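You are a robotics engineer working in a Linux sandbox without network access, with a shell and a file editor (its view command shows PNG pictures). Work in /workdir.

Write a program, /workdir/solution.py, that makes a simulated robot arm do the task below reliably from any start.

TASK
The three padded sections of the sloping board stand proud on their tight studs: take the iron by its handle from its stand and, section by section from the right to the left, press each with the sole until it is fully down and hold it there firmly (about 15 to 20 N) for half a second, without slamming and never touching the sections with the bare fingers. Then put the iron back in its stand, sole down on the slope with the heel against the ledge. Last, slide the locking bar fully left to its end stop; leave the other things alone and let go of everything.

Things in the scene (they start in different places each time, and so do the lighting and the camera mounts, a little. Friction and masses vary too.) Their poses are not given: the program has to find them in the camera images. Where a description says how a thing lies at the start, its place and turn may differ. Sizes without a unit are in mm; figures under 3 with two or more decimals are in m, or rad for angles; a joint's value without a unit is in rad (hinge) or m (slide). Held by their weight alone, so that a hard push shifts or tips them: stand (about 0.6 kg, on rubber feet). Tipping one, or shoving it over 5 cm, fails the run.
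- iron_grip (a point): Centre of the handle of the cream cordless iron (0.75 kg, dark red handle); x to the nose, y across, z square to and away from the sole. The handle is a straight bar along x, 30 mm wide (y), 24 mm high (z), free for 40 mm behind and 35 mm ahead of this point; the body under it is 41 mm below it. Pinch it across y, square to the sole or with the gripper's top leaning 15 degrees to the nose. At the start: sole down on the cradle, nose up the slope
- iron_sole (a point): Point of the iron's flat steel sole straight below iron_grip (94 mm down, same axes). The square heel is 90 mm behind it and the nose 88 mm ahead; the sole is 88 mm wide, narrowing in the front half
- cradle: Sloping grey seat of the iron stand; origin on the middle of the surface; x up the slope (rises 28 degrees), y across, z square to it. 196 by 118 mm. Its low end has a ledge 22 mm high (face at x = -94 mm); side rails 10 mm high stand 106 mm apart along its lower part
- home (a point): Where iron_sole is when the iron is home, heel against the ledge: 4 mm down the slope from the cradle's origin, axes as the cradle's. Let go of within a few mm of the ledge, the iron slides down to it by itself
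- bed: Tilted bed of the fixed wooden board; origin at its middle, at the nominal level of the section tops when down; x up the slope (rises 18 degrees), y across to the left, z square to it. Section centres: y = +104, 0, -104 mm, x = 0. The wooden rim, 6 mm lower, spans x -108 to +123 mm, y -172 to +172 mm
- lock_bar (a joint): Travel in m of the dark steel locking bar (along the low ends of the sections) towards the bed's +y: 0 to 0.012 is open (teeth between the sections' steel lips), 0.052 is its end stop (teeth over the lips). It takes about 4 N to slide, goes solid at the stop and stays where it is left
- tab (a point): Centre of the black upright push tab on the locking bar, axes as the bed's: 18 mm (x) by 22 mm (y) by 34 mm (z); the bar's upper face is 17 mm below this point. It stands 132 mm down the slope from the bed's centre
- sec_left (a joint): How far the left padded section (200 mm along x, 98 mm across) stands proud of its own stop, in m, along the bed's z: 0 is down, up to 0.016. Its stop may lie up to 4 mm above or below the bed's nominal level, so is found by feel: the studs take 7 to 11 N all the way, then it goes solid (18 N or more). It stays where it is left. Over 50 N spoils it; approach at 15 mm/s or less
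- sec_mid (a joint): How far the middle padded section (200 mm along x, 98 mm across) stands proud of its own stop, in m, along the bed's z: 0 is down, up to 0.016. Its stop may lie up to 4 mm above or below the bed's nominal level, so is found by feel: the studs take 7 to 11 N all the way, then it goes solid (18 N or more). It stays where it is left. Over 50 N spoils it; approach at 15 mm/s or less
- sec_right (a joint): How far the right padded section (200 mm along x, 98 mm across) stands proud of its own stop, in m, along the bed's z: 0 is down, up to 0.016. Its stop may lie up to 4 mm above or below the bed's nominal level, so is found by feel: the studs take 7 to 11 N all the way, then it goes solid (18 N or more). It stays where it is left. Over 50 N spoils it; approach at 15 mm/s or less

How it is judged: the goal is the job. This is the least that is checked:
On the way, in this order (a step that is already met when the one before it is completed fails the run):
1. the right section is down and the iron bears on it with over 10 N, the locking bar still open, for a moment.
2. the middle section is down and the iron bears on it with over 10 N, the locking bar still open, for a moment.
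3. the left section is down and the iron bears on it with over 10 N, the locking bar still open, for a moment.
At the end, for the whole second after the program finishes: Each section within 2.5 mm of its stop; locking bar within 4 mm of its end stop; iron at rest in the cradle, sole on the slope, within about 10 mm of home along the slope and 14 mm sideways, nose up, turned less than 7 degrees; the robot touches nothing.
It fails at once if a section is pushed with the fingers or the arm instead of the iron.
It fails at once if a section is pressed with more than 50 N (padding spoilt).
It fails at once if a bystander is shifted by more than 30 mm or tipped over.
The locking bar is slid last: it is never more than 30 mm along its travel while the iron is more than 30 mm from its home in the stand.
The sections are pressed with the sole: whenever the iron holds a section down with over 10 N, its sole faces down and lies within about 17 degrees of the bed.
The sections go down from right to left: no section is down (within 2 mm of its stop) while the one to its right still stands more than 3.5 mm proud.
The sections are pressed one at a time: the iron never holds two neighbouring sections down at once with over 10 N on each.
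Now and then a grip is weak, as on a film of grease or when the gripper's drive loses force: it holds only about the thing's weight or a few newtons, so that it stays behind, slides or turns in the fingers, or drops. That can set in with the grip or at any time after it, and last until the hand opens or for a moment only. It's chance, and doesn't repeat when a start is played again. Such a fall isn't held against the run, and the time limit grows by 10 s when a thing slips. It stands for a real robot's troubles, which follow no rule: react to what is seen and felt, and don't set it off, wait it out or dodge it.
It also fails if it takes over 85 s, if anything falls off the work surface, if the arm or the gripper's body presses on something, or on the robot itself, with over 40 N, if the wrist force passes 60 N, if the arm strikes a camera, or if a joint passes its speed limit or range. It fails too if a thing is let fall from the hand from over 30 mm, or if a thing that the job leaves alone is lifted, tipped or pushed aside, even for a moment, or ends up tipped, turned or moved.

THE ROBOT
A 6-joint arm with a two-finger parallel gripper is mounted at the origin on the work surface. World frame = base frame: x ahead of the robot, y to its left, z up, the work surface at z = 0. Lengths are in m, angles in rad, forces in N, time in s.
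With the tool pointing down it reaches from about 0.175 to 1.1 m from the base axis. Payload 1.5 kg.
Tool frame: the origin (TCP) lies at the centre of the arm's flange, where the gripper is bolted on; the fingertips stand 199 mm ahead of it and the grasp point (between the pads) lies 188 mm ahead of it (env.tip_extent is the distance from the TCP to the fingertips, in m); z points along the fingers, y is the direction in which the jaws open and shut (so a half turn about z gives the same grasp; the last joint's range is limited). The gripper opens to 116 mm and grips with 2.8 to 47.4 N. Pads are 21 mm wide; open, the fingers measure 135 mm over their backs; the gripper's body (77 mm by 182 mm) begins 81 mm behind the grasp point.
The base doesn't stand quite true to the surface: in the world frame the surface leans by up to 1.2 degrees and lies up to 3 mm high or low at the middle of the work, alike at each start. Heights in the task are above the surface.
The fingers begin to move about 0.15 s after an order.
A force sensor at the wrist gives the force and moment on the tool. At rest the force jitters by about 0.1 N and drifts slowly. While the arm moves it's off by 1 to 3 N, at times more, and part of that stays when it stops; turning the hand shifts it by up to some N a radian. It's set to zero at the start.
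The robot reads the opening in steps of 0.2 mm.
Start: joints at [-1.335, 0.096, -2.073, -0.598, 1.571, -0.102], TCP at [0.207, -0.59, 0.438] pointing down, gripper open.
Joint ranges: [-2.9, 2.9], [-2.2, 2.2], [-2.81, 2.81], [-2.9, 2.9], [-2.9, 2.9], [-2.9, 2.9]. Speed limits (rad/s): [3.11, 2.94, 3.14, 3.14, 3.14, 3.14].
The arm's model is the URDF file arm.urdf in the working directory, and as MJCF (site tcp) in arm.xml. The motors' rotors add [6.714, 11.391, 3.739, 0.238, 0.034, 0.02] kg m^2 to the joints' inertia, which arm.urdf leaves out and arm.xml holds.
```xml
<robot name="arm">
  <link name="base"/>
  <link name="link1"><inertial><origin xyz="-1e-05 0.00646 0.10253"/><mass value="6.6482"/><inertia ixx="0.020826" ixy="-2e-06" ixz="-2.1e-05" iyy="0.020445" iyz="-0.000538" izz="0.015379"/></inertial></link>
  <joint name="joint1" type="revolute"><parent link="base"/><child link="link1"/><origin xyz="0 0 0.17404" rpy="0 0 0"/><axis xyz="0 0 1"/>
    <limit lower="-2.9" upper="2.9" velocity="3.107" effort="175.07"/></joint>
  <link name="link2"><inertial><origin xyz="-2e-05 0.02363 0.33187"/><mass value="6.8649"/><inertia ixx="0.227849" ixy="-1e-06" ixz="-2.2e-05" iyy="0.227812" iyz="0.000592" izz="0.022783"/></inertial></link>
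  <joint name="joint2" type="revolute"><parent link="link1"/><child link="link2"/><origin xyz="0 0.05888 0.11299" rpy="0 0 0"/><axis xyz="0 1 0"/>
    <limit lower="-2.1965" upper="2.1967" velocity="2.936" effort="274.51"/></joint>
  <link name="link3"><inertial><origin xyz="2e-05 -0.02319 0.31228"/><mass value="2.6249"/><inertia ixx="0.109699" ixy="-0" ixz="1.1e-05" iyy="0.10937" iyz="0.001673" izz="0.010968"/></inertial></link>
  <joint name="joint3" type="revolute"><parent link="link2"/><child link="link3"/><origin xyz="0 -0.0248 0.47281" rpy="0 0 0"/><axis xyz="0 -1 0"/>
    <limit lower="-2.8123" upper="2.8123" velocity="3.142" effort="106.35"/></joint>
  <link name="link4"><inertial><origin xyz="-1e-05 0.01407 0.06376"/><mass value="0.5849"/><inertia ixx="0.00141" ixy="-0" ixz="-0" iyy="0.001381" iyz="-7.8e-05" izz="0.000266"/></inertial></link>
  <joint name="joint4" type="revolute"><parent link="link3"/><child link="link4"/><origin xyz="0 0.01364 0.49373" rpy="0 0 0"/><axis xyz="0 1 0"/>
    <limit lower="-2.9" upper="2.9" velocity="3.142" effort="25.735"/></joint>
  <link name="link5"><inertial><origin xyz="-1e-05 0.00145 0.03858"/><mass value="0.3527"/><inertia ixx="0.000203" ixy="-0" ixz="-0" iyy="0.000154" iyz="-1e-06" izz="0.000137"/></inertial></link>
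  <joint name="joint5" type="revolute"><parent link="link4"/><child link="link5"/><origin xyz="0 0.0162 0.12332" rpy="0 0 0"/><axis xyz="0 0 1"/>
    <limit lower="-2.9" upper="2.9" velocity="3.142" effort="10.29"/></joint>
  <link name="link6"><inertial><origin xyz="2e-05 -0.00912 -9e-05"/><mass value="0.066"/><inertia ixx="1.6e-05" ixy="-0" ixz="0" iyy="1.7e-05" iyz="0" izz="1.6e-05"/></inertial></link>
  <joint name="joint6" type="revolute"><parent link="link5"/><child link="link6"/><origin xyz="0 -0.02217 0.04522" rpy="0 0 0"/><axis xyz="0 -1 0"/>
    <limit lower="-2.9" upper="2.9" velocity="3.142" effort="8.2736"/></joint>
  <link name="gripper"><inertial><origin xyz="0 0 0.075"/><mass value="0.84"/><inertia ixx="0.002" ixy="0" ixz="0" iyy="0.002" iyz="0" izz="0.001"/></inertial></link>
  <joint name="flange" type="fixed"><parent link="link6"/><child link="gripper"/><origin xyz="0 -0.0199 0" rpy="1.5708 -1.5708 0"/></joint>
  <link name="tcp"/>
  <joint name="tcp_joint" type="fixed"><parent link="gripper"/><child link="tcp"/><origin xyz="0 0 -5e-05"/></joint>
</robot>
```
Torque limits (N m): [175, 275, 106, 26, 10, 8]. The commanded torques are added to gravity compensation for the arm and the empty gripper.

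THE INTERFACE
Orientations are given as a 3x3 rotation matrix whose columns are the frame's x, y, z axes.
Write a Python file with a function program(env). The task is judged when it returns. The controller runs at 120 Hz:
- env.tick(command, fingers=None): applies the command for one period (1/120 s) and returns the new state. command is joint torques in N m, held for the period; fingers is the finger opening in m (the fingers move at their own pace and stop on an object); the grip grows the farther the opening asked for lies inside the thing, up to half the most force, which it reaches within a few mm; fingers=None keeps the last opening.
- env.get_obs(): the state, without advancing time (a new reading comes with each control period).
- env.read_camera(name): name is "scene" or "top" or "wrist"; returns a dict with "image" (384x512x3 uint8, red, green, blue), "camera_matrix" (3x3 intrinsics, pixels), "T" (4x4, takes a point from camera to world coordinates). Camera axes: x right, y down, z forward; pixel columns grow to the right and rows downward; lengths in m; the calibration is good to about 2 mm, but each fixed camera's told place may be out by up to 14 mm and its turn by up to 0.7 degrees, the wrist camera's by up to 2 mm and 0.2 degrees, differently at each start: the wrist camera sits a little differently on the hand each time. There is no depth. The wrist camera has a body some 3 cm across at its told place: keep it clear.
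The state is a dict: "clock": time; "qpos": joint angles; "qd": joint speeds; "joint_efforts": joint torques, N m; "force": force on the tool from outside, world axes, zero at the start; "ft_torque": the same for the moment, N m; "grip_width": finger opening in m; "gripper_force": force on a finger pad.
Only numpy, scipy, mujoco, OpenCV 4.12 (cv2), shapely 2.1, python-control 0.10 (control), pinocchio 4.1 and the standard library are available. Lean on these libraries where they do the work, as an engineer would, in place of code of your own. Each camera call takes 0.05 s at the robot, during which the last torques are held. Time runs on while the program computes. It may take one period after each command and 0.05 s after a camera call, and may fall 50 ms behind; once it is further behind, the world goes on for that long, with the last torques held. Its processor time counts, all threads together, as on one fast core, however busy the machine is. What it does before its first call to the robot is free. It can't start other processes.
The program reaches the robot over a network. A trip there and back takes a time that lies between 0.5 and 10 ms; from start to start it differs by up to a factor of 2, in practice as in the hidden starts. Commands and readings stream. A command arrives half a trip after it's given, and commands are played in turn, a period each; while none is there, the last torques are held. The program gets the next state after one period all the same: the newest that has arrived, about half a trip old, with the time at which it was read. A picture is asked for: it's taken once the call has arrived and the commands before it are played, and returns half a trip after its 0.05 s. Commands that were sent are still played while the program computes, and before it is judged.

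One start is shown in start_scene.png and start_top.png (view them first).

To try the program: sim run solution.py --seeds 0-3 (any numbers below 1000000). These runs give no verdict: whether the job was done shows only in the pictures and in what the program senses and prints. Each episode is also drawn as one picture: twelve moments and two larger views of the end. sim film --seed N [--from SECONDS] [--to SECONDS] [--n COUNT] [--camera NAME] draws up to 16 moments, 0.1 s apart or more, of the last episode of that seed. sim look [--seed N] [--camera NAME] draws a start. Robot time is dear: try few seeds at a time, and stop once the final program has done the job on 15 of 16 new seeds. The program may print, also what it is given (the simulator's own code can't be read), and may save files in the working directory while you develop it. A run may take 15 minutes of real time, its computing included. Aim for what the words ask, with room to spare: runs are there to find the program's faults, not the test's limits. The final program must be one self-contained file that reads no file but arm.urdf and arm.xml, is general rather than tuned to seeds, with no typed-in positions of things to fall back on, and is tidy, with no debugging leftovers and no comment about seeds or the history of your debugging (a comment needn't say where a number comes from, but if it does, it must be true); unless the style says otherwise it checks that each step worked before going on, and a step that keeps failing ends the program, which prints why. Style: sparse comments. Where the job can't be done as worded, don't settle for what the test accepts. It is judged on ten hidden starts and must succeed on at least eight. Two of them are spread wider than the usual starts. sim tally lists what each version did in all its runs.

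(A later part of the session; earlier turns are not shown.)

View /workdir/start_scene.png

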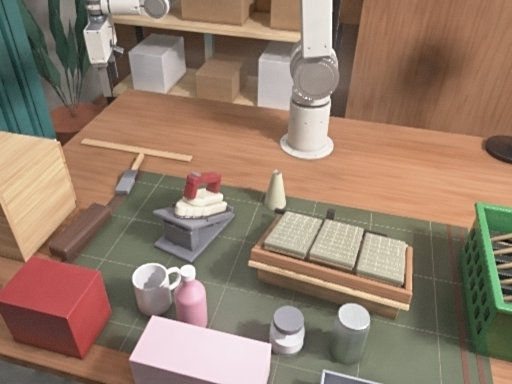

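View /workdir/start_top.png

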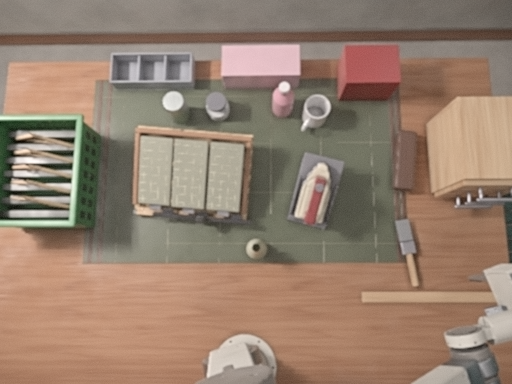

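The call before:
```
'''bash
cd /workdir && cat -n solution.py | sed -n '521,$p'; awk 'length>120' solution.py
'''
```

```text
   521	            self.wait(0.06)
   522	            if abs(self.obs["grip_width"] - width) < 0.0005:
   523	                break
   524	
   525	    def line(self, goal, duration):
   526	        """Joint path along a straight line to the goal."""
   527	        start = self.target
   528	        travel, spin = goal[:3, 3] - start[:3, 3], rotvec(goal[:3, :3] @ start[:3, :3].T)
   529	        path = [self.q]
   530	        for share in ease(np.arange(0, duration + 2 * DT, DT) / duration):
   531	            T = pose(rotmat(share * spin) @ start[:3, :3], start[:3, 3] + share * travel)
   532	            path.append(self.ik(T, path[-1]))
   533	            if path[-1] is None:
   534	                raise Failure(f"the arm cannot reach {np.round(T[:3, 3], 3)}")
   535	        return np.array(path)
   536	
   537	    def follow(self, path, stop=None):
   538	        speeds = np.gradient(path, DT, axis=0)
   539	        for q, v, a in zip(path, speeds, np.gradient(speeds, DT, axis=0)):
   540	            self.step(q, v, a)
   541	            if stop and stop():
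   542	                self.brake()
   543	                return False
   544	        self.wait(0.05)
   545	        return True
   546	
   547	    def move(self, goal, speed=0.6, stop=None):
   548	        """Straight move. Brakes and returns False as soon as stop() is true."""
   549	        distance, angle = gap(self.target, goal)
   550	        duration = max(1.875 * distance / speed, np.sqrt(distance / (0.4 * speed)), 1.5 * angle, 0.25)
   551	        path = self.line(goal, duration)
   552	        excess = np.abs(np.diff(path, axis=0)).max() / DT / JOINT_SPEED
   553	        return self.follow(self.line(goal, duration * excess) if excess > 1 else path, stop)
   554	
   555	    def swing(self, goal):
   556	        """Joint-space move, for use high above the table."""
   557	        q = self.joints_for(goal)
   558	        if q is None:
   559	            raise Failure(f"the arm cannot reach {np.round(goal[:3, 3], 3)}")
   560	        size = np.abs(q - self.q).max()
   561	        duration = max(1.875 * size / JOINT_SPEED, np.sqrt(1.2 * size), 0.3)
   562	        self.follow(self.q + ease(np.arange(-DT, duration + 2 * DT, DT) / duration)[:, None] * (q - self.q))
   563	
   564	    def brake(self):
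   565	        ticks = int(np.abs(self.v).max() / 6.0 / DT) + 1
   566	        a = -self.v / (ticks * DT)
   567	        for _ in range(ticks):
   568	            self.step(self.q + (self.v + a * DT / 2) * DT, self.v + a * DT, a)
   569	
   570	    def creep(self, velocity):
   571	        """One period of slow straight motion."""
   572	        self.fk(self.q)
   573	        v = np.linalg.solve(self.J, np.r_[velocity, 0, 0, 0])
   574	        if np.any(np.abs(self.q + v * DT) > JOINT_LIMIT + 0.02):
   575	            raise Failure("a joint has come to the end of its range")
   576	        self.step(self.q + v * DT, v, np.zeros(6))
   577	
   578	    def bear(self, knock=np.zeros(3)):
   579	        """One period of bearing on something, stuck in the joints' friction; a knock nudges them on."""
   580	        self.step(self.q, np.zeros(6), np.zeros(6), knock)
   581	
   582	    def relax(self):
   583	        self.push = np.zeros(3)
   584	        self.wait(0.12)
   585	
   586	    def shot(self, camera):
   587	        """Takes a picture. The last torques are held meanwhile, so they are set to leave the arm to its friction."""
   588	        self.env.tick(self.parking, self.opening)
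   589	        shot = self.env.read_camera(camera)
   590	        self.obs = self.env.get_obs()
   591	        return shot
   592	
   593	
   594	# ---------------------------------------------------------------- task
   595	
   596	IRON_MASS = 0.75
   597	GRASP = pose(turn("y", np.radians(15)) @ DOWN, (0.009, 0, -0.021))  # hand in the iron's frame, near its balance
   598	SOLE = np.vstack([grid(span(-0.09, 0.02, 4), (-0.044, 0, 0.044), [-SOLE_DEPTH]),
   599	                  grid([0.06], (-0.028, 0.028), [-SOLE_DEPTH]), (0.088, 0, -SOLE_DEPTH)])
   600	CAMERA_DOWN = np.array([[0.0, -1, 0], [-1, 0, 0], [0, 0, -1]])
   601	AJAR, PINCH = 0.07, 0.015
   602	CLUTTER_HEIGHT = 0.18
   603	CLEARANCE = 0.010
   604	TRAVEL_HEIGHT = 0.28
   605	GOOD_FIT = 0.3
   606	PRESS_FORCE = 17.6
   607	HOLD_TIME = 0.7
   608	BAR_TRAVEL = 0.052
   609	TAB_X = -0.132  # at the end stop the tab stands in line with the middle section
   610	TAB_TO_HAND = 0.0205  # half the tab and one finger
   611	
   612	
   613	class Slip(Exception):
   614	    """The iron is not where it should be."""
   615	
   616	
   617	class Job:
   618	    def __init__(self, env):
   619	        self.arm = Arm(env)
   620	        self.tip = env.tip_extent - GRASP_REACH
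   621	        self.wrist_mount = inv(self.arm.hand) @ self.arm.shot("wrist")["T"]
   622	        self.bed = self.home = self.taken_from = self.view = None
   623	        self.hanging = None  # wrist force with the iron hanging free
   624	        self.seen = None  # the iron in the hand's frame as the camera saw it; None with the hand empty
   625	        self.held = None  # the same without the camera's bias
   626	        self.lane_clear = False
   627	        self.tops = {}  # height of each section's top along the bed's z
   628	        self.to_press = list(SECTIONS)
   629	
   630	    # ---- seeing
   631	
   632	    def snap(self):
   633	        shot, hand, half = self.arm.shot("wrist"), self.arm.hand, self.arm.obs["grip_width"] / 2
   634	        fingers = [grid((-0.013, 0.013), side * (half + np.array([-0.002, 0.014])), (-0.1, 0.013)) for side in (-1, 1)]
   635	        return View(shot, [apply(hand, finger) for finger in fingers])
   636	
   637	    def look(self, point, yaw, roll, distance):
   638	        """Wrist picture of a point, from further forward where the arm would fold too tightly."""
   639	        for pitch in np.arange(-0.2, 0.7, 0.1):
   640	            R = turn("ZYX", (yaw, pitch, roll))
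   641	            hand = pose(R @ CAMERA_DOWN, point + distance * R[:, 2]) @ inv(self.wrist_mount)
   642	            if self.arm.reaches(shift(x=-0.02) @ hand):
   643	                self.arm.swing(hand)
   644	                self.arm.wait(0.1)
   645	                return self.snap()
   646	        raise Failure("there is no viewpoint within reach")
   647	
   648	    def rise(self, height):
   649	        now = self.arm.target
   650	        if now[2, 3] < height:
   651	            self.arm.move(shift(z=height - now[2, 3]) @ now)
   652	
   653	    def survey(self):
   654	        """Finds the board, the stand and the iron; returns the iron's pose."""
   655	        top = View(self.arm.shot("top"))
   656	        board, board_score = spot(BOARD_LOOK, top, PAD_HEIGHT, BED_SLOPE)
   657	        iron, iron_score = spot(IRON_LOOK, top, HANDLE_HEIGHT, CRADLE_SLOPE)
   658	        if min(board_score, iron_score) < 0.45:
   659	            raise Failure("the top camera does not show the board and the iron")
   660	        self.rise(0.33)
   661	        aside = self.look(iron[:3, 3], heading(iron), -0.35, 0.36)
   662	        between = (iron[:3, 3] + apply(board, (0, -0.17, 0))) / 2
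   663	        lane_views = [self.look(between - (0.015, 0, 0.05), heading(iron) / 2 + heading(board) / 2, 0, 0.44)]
   664	        lane_views += self.measure_board(board)
   665	        for attempt in range(3):
   666	            views = [aside, self.look(iron[:3, 3], heading(iron), 0.05 - 0.1 * attempt, 0.31)]
   667	            guess = home_in(IRON_LOOK, views, iron, CRADLE_SLOPE)
   668	            table = self.bed[:3, :3] @ turn("y", BED_SLOPE)
   669	            guess[:3, :3] = table @ turn("ZY", (heading(guess) - heading(table), -CRADLE_SLOPE))
   670	            found, fit, _ = refine(views, guess, iron_marks, [0.02] * 3 + [0.001, 0.002, 0.1], (10, 7, 5, 3, 3))
   671	            if fit > GOOD_FIT:
   672	                self.home = self.measure_stand(views, found)
   673	                self.check_lane(lane_views + views)
   674	                return found
   675	        raise Failure("the iron cannot be made out in the wrist pictures")
   676	
   677	    def measure_board(self, board):
   678	        for attempt in range(3):
   679	            views = [self.look(board[:3, 3] - (0.02, 0, 0), heading(board), roll - 0.1 * attempt, 0.42)
   680	                     for roll in (0.12, -0.28)]
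   681	            guess = home_in(BOARD_LOOK, views, board, BED_SLOPE)
   682	            self.bed, fit, heights = refine(views, guess, grid_marks, [0.02] * 3 + [0.015, 0.015, 0.1], sections=True)
   683	            if fit > 0.5 and np.abs((inv(guess) @ self.bed)[:2, 3]).max() < 0.011:
   684	                self.tops = dict(zip(SECTIONS, heights))
   685	                return views
   686	        raise Failure("the board cannot be made out in the wrist pictures")
   687	
   688	    def measure_stand(self, views, guess, reaches=(10, 6, 3, 3)):
   689	        """The iron's home pose by the outline of the stand; the guess if that does not show well."""
   690	        seat = shift(-HOME_X, 0, -SOLE_DEPTH)
   691	        cradle, fit, _ = refine(views, guess @ seat, seat_marks, [0.01, 0.01, 0.001, 0.001, 0.002, 0.1], reaches)
   692	        return cradle @ inv(seat) if fit > 0.4 else guess
   693	
   694	    def follow_stand(self, view, reaches):
   695	        home = self.measure_stand([view], self.home, reaches)
   696	        distance, angle = gap(home, self.home)
   697	        if distance > 0.005 or angle > np.radians(3):
   698	            self.home = home
   699	
   700	    def check_lane(self, views):
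   701	        """Looks for things standing where the iron would pass between the stand and the board."""
   702	        ends = np.vstack([apply(T, SOLE) for T in (self.home, self.on_section("right", 0))])
   703	        lane = shapely.convex_hull(shapely.multipoints(ends[:, :2])).buffer(0.025)
   704	        known = [apply(self.bed, grid((-0.145, 0.132), (-0.18, 0.18), (-0.055, 0.003))),
   705	                 apply(self.home, grid((-0.112, 0.105), (-0.064, 0.064), (-0.105, -0.07))),
   706	                 apply(self.home, np.vstack(HANDLE + BODY)),
   707	                 apply(self.bed, grid((-0.142, -0.122), (-0.21, 0), (-0.03, -0.01)))]
   708	        known = [np.vstack([thing, thing * (1, 1, 0)]) for thing in known[:2]] + known[2:]
   709	        for thing in known:
   710	            lane = lane.difference(shapely.convex_hull(shapely.multipoints(thing[:, :2])))
   711	        lane = lane.buffer(-0.008).buffer(0.008)
   712	        x0, y0, x1, y1 = *ends[:, :2].min(0) - 0.03, *ends[:, :2].max(0) + 0.03
   713	        points = grid(np.arange(x0, x1, 0.007), np.arange(y0, y1, 0.007), np.arange(0.06, 0.135, 0.007))
   714	        points = points[shapely.contains_xy(lane, points[:, 0], points[:, 1])]
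   715	        self.lane_clear = not len(points) or np.minimum(clutter(views, points, known), 3).sum() < 45
   716	
   717	    def find_iron(self, near):
   718	        """Pose of the iron after it has been dropped or set down near a point."""
   719	        self.arm.opening = OPEN
   720	        near = np.r_[near[:2], min(near[2], 0.16)]
   721	        yaw = np.arctan2(near[1], near[0])
   722	        self.rise(TRAVEL_HEIGHT)
   723	        if np.linalg.norm(near - self.home[:3, 3]) < 0.2:  # it may have struck the stand
   724	            self.follow_stand(self.look(self.home[:3, 3], heading(self.home), 0, 0.33), (24, 16, 10, 6, 3, 3))
   725	        for distance, back in ((0.33, 0), (0.48, 0.05), (0.48, 0.15)):
   726	            point = near - (back, 0, 0)
   727	            views = [self.look(point, yaw, -0.3, distance), self.look(point, yaw, 0.15, distance)]
   728	            iron, fit = search_iron(views)
   729	            if fit > GOOD_FIT:
   730	                return iron
   731	        raise Failure("the iron has been lost from sight")
   732	
   733	    def measure_hold(self):
   734	        """Pose of the iron in the hand's frame, from the wrist camera; the last one if the picture is unclear."""
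   735	        if self.gone():
   736	            raise Slip("the iron is not in the fingers")
   737	        self.view, hand = self.snap(), self.arm.hand
   738	        iron, fit = track_held_iron(self.view, hand @ self.seen, hand @ inv(GRASP))
   739	        return inv(hand) @ iron if fit > GOOD_FIT else self.seen
   740	
   741	    def shifted(self):
   742	        """Whether the iron has moved in the fingers; if so, takes up its new place there."""
   743	        now = self.measure_hold()
   744	        sight = self.seen[:3, 3] - self.wrist_mount[:3, 3]
   745	        travel = now[:3, 3] - self.seen[:3, 3]
   746	        across = np.linalg.norm(np.cross(travel, sight)) / np.linalg.norm(sight)  # depth is the less certain part
   747	        if across < 0.0025 and np.linalg.norm(travel) < 0.009 and gap(now, self.seen)[1] < np.radians(6):
   748	            return False
   749	        self.seen, self.held = now, now @ inv(self.seen) @ self.held
   750	        return True
   751	
   752	    def check_hold(self):
   753	        if self.shifted():
   754	            raise Slip("the iron has moved in the fingers")
   755	        if self.weak():
   756	            raise Slip("the grip has lost force")
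   757	
   758	    def gone(self):
   759	        return self.arm.obs["grip_width"] < 0.026
   760	
   761	    def weak(self):
   762	        return self.arm.obs["gripper_force"] < 12
   763	
   764	    # ---- handling the iron
   765	
   766	    @property
   767	    def iron(self):
   768	        return self.arm.hand @ self.held
   769	
   770	    @property
   771	    def grasp(self):
   772	        """Where to put the hand relative to a wanted pose of the iron.
   773	
   774	        An iron that has turned in the fingers is not turned back: it is kept higher, and rights itself on touching.
   775	        """
   776	        hand = inv(self.held)
   777	        reach = hand[2, 3] / hand[2, 2]
   778	        upright = pose(GRASP[:3, :3], hand[:3, 3] + reach * (GRASP[:3, 2] - hand[:3, 2]))
   779	        upright[1, 3] = 0
   780	        return shift(z=-SOLE_DEPTH - apply(upright @ self.held, SOLE)[:, 2].min()) @ upright
   781	
   782	    def bring(self, goal, speed=0.45):
   783	        """Moves the held iron to a pose, stopping if it is lost or runs into something."""
   784	        arm = self.arm
   785	        armed, width = arm.clock + 0.3, arm.obs["grip_width"]
   786	
   787	        def trouble():
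   788	            bumped = arm.clock > armed and np.linalg.norm(arm.force - self.hanging) > 16
   789	            return bumped or self.gone() or arm.obs["grip_width"] > width + 0.003
   790	
   791	        if not arm.move(goal @ self.grasp, speed=speed, stop=trouble):
   792	            raise Slip("the iron has left the fingers" if self.gone() else "the iron has met something")
   793	
   794	    def lift(self, vector):
   795	        self.bring(shift(*vector) @ self.arm.target @ inv(self.grasp))
< truncated lines 276-278 >
...t the motion passes the limit; False if it never does."""
   799	        for _ in range(int(travel / speed / DT)):
   800	            self.arm.creep(speed * direction)
   801	            if (tare - self.arm.force) @ direction > limit:
   802	                return True
   803	            if self.gone():
   804	                raise Slip("the iron has left the fingers")
   805	        return False
   806	
   807	    def pick(self, iron):
   808	        arm = self.arm
   809	        if iron[2, 2] < np.cos(np.radians(50)):
   810	            raise Failure("the iron has fallen on its side")
   811	        arm.opening = AJAR
   812	        arm.move(iron @ GRASP @ shift(z=-0.07))
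   813	        tare = arm.wait(0.05)
   814	        if not arm.move(iron @ GRASP, speed=0.25, stop=lambda: np.linalg.norm(arm.force - tare) > 10):
   815	            arm.move(arm.target @ shift(z=-0.005))
   816	        self.taken_from = iron
   817	        self.hanging = arm.wait(0.1) - 9.81 * IRON_MASS * UP
   818	        arm.grip(PINCH)
   819	        self.seen = self.held = inv(GRASP)
   820	        self.seen = self.measure_hold()
   821	        distance, angle = gap(self.seen, self.held)
   822	        if distance > 0.008 or angle > np.radians(6):
   823	            self.held = self.seen
   824	        arm.payload = IRON_MASS
   825	        self.lift(0.012 * UP)
   826	        force = arm.wait(0.15)
   827	        self.check_hold()
   828	        self.hanging = force
   829	
   830	    def let_go(self):
   831	        """Opens the hand and backs off; returns the iron's pose if it lies at home, else None."""
   832	        self.arm.payload = 0.0
   833	        self.arm.grip(AJAR)
   834	        self.seen = self.held = None
   835	        self.arm.move(self.arm.target @ shift(z=-0.08))
   836	        self.arm.wait(0.1)
   837	        iron, fit, _ = refine([self.snap()], self.home, iron_marks, [0.02, 0.02, 0.0005, 0.002, 0.02, 0.1], (14, 8, 4, 3))
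   838	        return iron if fit > GOOD_FIT and self.is_home(iron) else None
   839	
   840	    def is_home(self, iron):
   841	        offset = inv(self.home @ shift(z=-SOLE_DEPTH)) @ iron @ shift(z=-SOLE_DEPTH)
   842	        return np.all(np.abs(offset[:3, 3]) < (0.006, 0.010, 0.006)) and gap(self.home, iron)[1] < np.radians(5)
   843	
   844	    def over_board(self):
   845	        x, y, _ = (inv(self.bed) @ self.iron)[:3, 3]
   846	        return abs(x) < 0.045 and abs(y) < 0.14 and abs(heading(inv(self.bed) @ self.arm.hand)) < 0.15
   847	
   848	    def on_section(self, name, height):
   849	        return self.bed @ shift(0, SECTIONS[name], height + SOLE_DEPTH)
   850	
   851	    def sole_height(self):
   852	        return apply(inv(self.bed) @ self.iron, SOLE)[:, 2].min()
   853	
   854	    def carry(self, goal):
   855	        """Carries the iron to a pose on a straight path that is as low as is safe, so that a fall is short."""
   856	        start = self.arm.target @ inv(self.grasp)
   857	        shares = span(0, 1, 40)
   858	        spin = rotvec(goal[:3, :3] @ start[:3, :3].T)
   859	        soles = np.array([apply(pose(rotmat(u * spin) @ start[:3, :3], (1 - u) * start[:3, 3] + u * goal[:3, 3]), SOLE)
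   860	                          for u in shares])
   861	        seat, top = self.home @ shift(z=-SOLE_DEPTH), max(self.tops.values())
   862	        blocks = [(seat, (-0.11, 0.112), (-0.07, 0.07), 0.010), (seat, (-0.12, -0.083), (-0.07, 0.07), 0.022),
   863	                  (self.bed, (-0.15, 0.135), (-0.21, 0.19), top),
   864	                  (self.bed, (-0.155, -0.11), (-0.085, -0.01), min(self.tops.values()) + 0.035)]
   865	        lane = shapely.linestrings([self.home[:2, 3], self.on_section("right", top)[:2, 3]])
   866	        in_lane = self.lane_clear and shapely.distance(lane, shapely.points([start[:2, 3], goal[:2, 3]])).max() < 0.022
   867	        need = (0.055 if in_lane else CLUTTER_HEIGHT) - soles[..., 2]
   868	        for frame, (x0, x1), (y0, y1), height in blocks:
   869	            x, y, z = np.moveaxis(apply(inv(frame), soles), -1, 0)
   870	            over = (x > x0) & (x < x1) & (y > y0) & (y < y1)
   871	            need = np.where(over, np.maximum(need, (height - z) / frame[2, 2]), need)
   872	        rise = linprog((1, 1), -np.c_[1 - shares, shares], -need.max(1) - CLEARANCE).x
   873	        self.lift(rise[0] * UP)
   874	        self.check_hold()
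   875	        self.bring(shift(z=rise[1]) @ goal)
   876	        self.check_hold()
   877	
   878	    def hop(self, name):
   879	        """Takes the iron just over the sections to the named one."""
   880	        height = max(self.tops.values()) + CLEARANCE
   881	        if abs((inv(self.bed) @ self.iron)[1, 3] - SECTIONS[name]) > 0.005:
   882	            self.lift(max(height - self.sole_height(), 0) * self.bed[:3, 2])
   883	            self.check_hold()
   884	            self.bring(self.on_section(name, height), speed=0.35)
   885	            self.check_hold()
   886	
   887	    def push_down(self, tare, depth):
   888	        """Pushes along the bed's normal until things go solid, and holds the force. Returns whether they did."""
   889	        arm, normal = self.arm, self.bed[:3, 2]
   890	        start = arm.target[:3, 3] @ normal
   891	        for limit in (13, 15, 16.5, 16.5):
   892	            force = 0.0
   893	            while force < limit:
   894	                travel = start - arm.target[:3, 3] @ normal
   895	                if travel > depth or self.gone():
   896	                    return False
   897	                force = (arm.force - tare) @ normal
   898	                arm.push = -0.6 * np.clip(force, 0, 11) * normal
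   899	                arm.creep(-(0.011 if travel < 0.003 else 0.0065) * normal)
   900	            if self.hold_force(tare):
   901	                return True
   902	        return False
   903	
   904	    def hold_force(self, tare):
   905	        """Brings the force to its mark and holds it. False if the thing under the hand still yields.
   906	
   907	        A steady push would break the joints free in jerks of some 10 N, so they are nudged by knocks of one period.
   908	        """
   909	        arm, normal = self.arm, self.bed[:3, 2]
   910	        level, before = arm.hand[:3, 3] @ normal, None
   911	        knocks, steady = {1: 14.0, -1: 20.0}, 0.0
   912	        for _ in range(60):
   913	            for _ in range(7):
   914	                arm.bear()
   915	            lack = PRESS_FORCE - (arm.force - tare) @ normal
   916	            if arm.hand[:3, 3] @ normal < level - 0.0006:
   917	                return False
   918	            steady = steady + 8 * DT if abs(lack) < 1.9 else 0.0
   919	            if steady > HOLD_TIME:
   920	                return True
   921	            way = int(np.sign(lack)) if abs(lack) > (1.9 if steady > 0.1 else 1.0) else 0
   922	            if way and (before is None or abs(lack - before) < 0.6):
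   923	                knocks[way] = min(knocks[way] + 3, 100)
   924	            arm.bear(-way * knocks.get(way, 0) * normal)
   925	            before = lack
   926	        return False
   927	
   928	    def press(self, name):
   929	        """Presses a section down, and renews the grip if it gives way."""
   930	        arm, normal = self.arm, self.bed[:3, 2]
   931	        top = self.tops[name]
   932	        self.bring(self.on_section(name, np.clip(self.sole_height(), top, top + 0.006)), speed=0.25)
   933	        tare = arm.wait(0.25)
   934	        resting = (tare - self.hanging) @ normal > 3.5
   935	        solid = self.push_down(self.hanging if resting else tare, 0.036 + max(self.grasp[2, 3] - GRASP[2, 3], 0))
   936	        depth = inv(self.held)[2, 3]
   937	        try:
   938	            gave_way = self.shifted() and inv(self.held)[2, 3] < depth - 0.003
   939	            stop = (inv(self.bed) @ self.iron)[2, 3] - SOLE_DEPTH
   940	            if gave_way or self.weak():
   941	                self.regrip()
   942	        finally:
   943	            arm.relax()
   944	        if not solid or stop > top + 0.008:
   945	            raise Slip(f"the {name} section did not go solid under the iron")
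   946	        self.tops[name] = stop
   947	        if name in self.to_press:
   948	            self.to_press.remove(name)
   949	            print(f"The {name} section is down.")
   950	
   951	    def regrip(self):
   952	        """Opens and shuts the fingers while their tips pin the iron, which would slide off the board if let go."""
   953	        print("The grip has given way; gripping afresh.")
   954	        for opening, seconds in ((0.046, 0.16), (PINCH, 0.5)):
   955	            self.arm.opening = opening
   956	            for _ in range(round(seconds / DT)):
   957	                self.arm.bear()
   958	        self.shifted()
   959	
   960	    def seat(self):
   961	        """Lowers the iron onto the stand's slope and back against the ledge."""
   962	        heel = apply(self.grasp @ self.held, SOLE)[:, 0].min() - SOLE[:, 0].min()
   963	        over = shift(0.006 - min(heel, 0), 0, 0.006)
   964	        self.bring(self.home @ over @ shift(0.012, 0, 0.016))
   965	        self.check_hold()
   966	        self.follow_stand(self.view, (10, 6, 3, 3))
   967	        self.bring(self.home @ over, speed=0.25)
   968	        tare, normal = self.arm.wait(0.25), self.home[:3, 2]
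   969	        droop = np.ptp(apply(self.grasp @ self.held, SOLE)[:, 2])
   970	        if not self.feel(-normal, 0.006, 3.0 + 100 * droop, 0.018 + droop, tare):
   971	            raise Slip("the iron did not touch the stand")
   972	        self.shifted()
   973	        self.feel(-self.home[:3, 0], 0.008, 3.5, (inv(self.home) @ self.iron)[0, 3] + 0.001, self.arm.wait(0.1))
   974	        if (inv(self.home) @ self.iron)[2, 3] > 0.012:
   975	            raise Slip("the iron came to rest too high over the stand")
   976	
   977	    def put_back(self):
   978	        if self.over_board():
   979	            self.hop("right")
   980	        if np.linalg.norm((self.iron - self.home)[:2, 3]) > 0.03:
   981	            self.carry(self.home @ shift(0.018, 0, 0.022))
   982	        self.seat()
   983	        return self.let_go()
   984	
   985	    def recover(self):
   986	        """Deals with a slip. Returns the iron's pose if it has to be picked up again."""
   987	        arm = self.arm
   988	        arm.wait(0.2)
   989	        if not self.gone():
   990	            self.shifted()
   991	        near = self.iron[:3, 3]
   992	        if self.gone() or gap(self.iron, self.taken_from)[0] < 0.007:
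   993	            iron = self.let_go()
   994	        elif self.over_board():
   995	            y = (inv(self.bed) @ self.iron)[1, 3]
   996	            allowed = [name for name in SECTIONS if name not in self.to_press[1:]]
   997	            self.press(min(allowed, key=lambda name: abs(SECTIONS[name] - y)))
   998	            return None
   999	        else:
  1000	            iron = self.put_back()
  1001	            near = self.home[:3, 3]
  1002	        return self.find_iron(near) if iron is None else iron
  1003	
  1004	    # ---- the locking bar
  1005	
  1006	    def push_tab(self):
  1007	        """Pushes the tab left with the shut fingers. Returns how far short of the end stop it went solid, or None."""
  1008	        arm, left = self.arm, self.bed[:3, 1]
  1009	        tare, solid = arm.wait(0.2), 0
  1010	        while solid < 6 and (inv(self.bed) @ arm.target)[1, 3] + TAB_TO_HAND < 0.010:
  1011	            short = -(inv(self.bed) @ arm.hand)[1, 3] - TAB_TO_HAND
  1012	            force = (tare - arm.force) @ left
  1013	            solid = solid + 1 if force > 11 else 0
  1014	            arm.push = 0.7 * np.clip(force, 0, 11) * left
  1015	            arm.creep(np.clip(2 * short, 0.008, 0.025) * left)
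  1016	        arm.push = np.zeros(3)
  1017	        arm.move(shift(*(-0.012 * left)) @ arm.target)
  1018	        return short if solid == 6 else None
  1019	
  1020	    def lock(self):
  1021	        arm = self.arm
  1022	        tips = (TAB_X - 0.003, -BAR_TRAVEL - TAB_TO_HAND - 0.008, np.mean(list(self.tops.values())) + 0.012)
  1023	        for lean in np.radians((28, 36, 44)):
  1024	            start = self.bed @ pose(turn("y", lean) @ DOWN, tips) @ shift(z=-self.tip)
  1025	            above = start @ shift(z=-0.2)
  1026	            end = shift(*(0.07 * self.bed[:3, 1])) @ start
  1027	            if all(arm.reaches(shift(x=-0.01) @ T) for T in (above, start, end)):
  1028	                break
  1029	        arm.opening = 0.0
  1030	        self.rise(TRAVEL_HEIGHT - 0.02)
  1031	        arm.swing(above)
  1032	        for _ in range(3):
  1033	            arm.move(start @ shift(z=-0.04))
  1034	            tare = arm.wait(0.1)
  1035	            beside = arm.move(start, speed=0.1, stop=lambda: np.linalg.norm(arm.force - tare) > 9)
  1036	            short = self.push_tab() if beside else None
  1037	            arm.move(arm.target @ shift(z=-0.12))
  1038	            if short is not None and abs(short) < 0.005:
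  1039	                print("The locking bar is at its end stop.")
  1040	                return
  1041	        raise Failure("the locking bar does not go solid at its end stop")
  1042	
  1043	    def iron_board(self, iron):
  1044	        """One go at what is left to do with the iron; returns where it lies afterwards."""
  1045	        if self.held is None:
  1046	            self.pick(iron)
  1047	        while self.to_press:
  1048	            name = self.to_press[0]
  1049	            if not self.over_board():
  1050	                self.carry(self.on_section("right", max(self.tops.values()) + CLEARANCE))
  1051	            self.hop(name)
  1052	            self.press(name)
  1053	        iron = self.put_back()
  1054	        return self.find_iron(self.home[:3, 3]) if iron is None else iron
  1055	
  1056	    def run(self):
  1057	        iron, slipped = self.survey(), False
  1058	        for _ in range(12):
  1059	            try:
  1060	                iron, slipped = self.recover() if slipped else self.iron_board(iron), False
  1061	            except Slip as why:
  1062	                print(f"Slip at {self.arm.clock:.0f} s: {why}.")
  1063	                slipped = True
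  1064	                continue
  1065	            if self.held is None and not self.to_press and self.is_home(iron):
  1066	                print("The iron is back in its stand.")
  1067	                return self.lock()
  1068	        raise Failure("the iron keeps slipping")
  1069	
  1070	
  1071	def program(env):
  1072	    try:
  1073	        Job(env).run()
  1074	        print("Done.")
  1075	    except Failure as why:
  1076	        print(f"Stopped: {why}.")
                best = max(best, refine(views, T, iron_marks, [0.02] * 3 + [0.3] * 3, (5, 3, 3))[:2], key=lambda f: f[1])
        iron, fit, _ = refine([self.snap()], self.home, iron_marks, [0.02, 0.02, 0.0005, 0.002, 0.02, 0.1], (14, 8, 4, 3))
```

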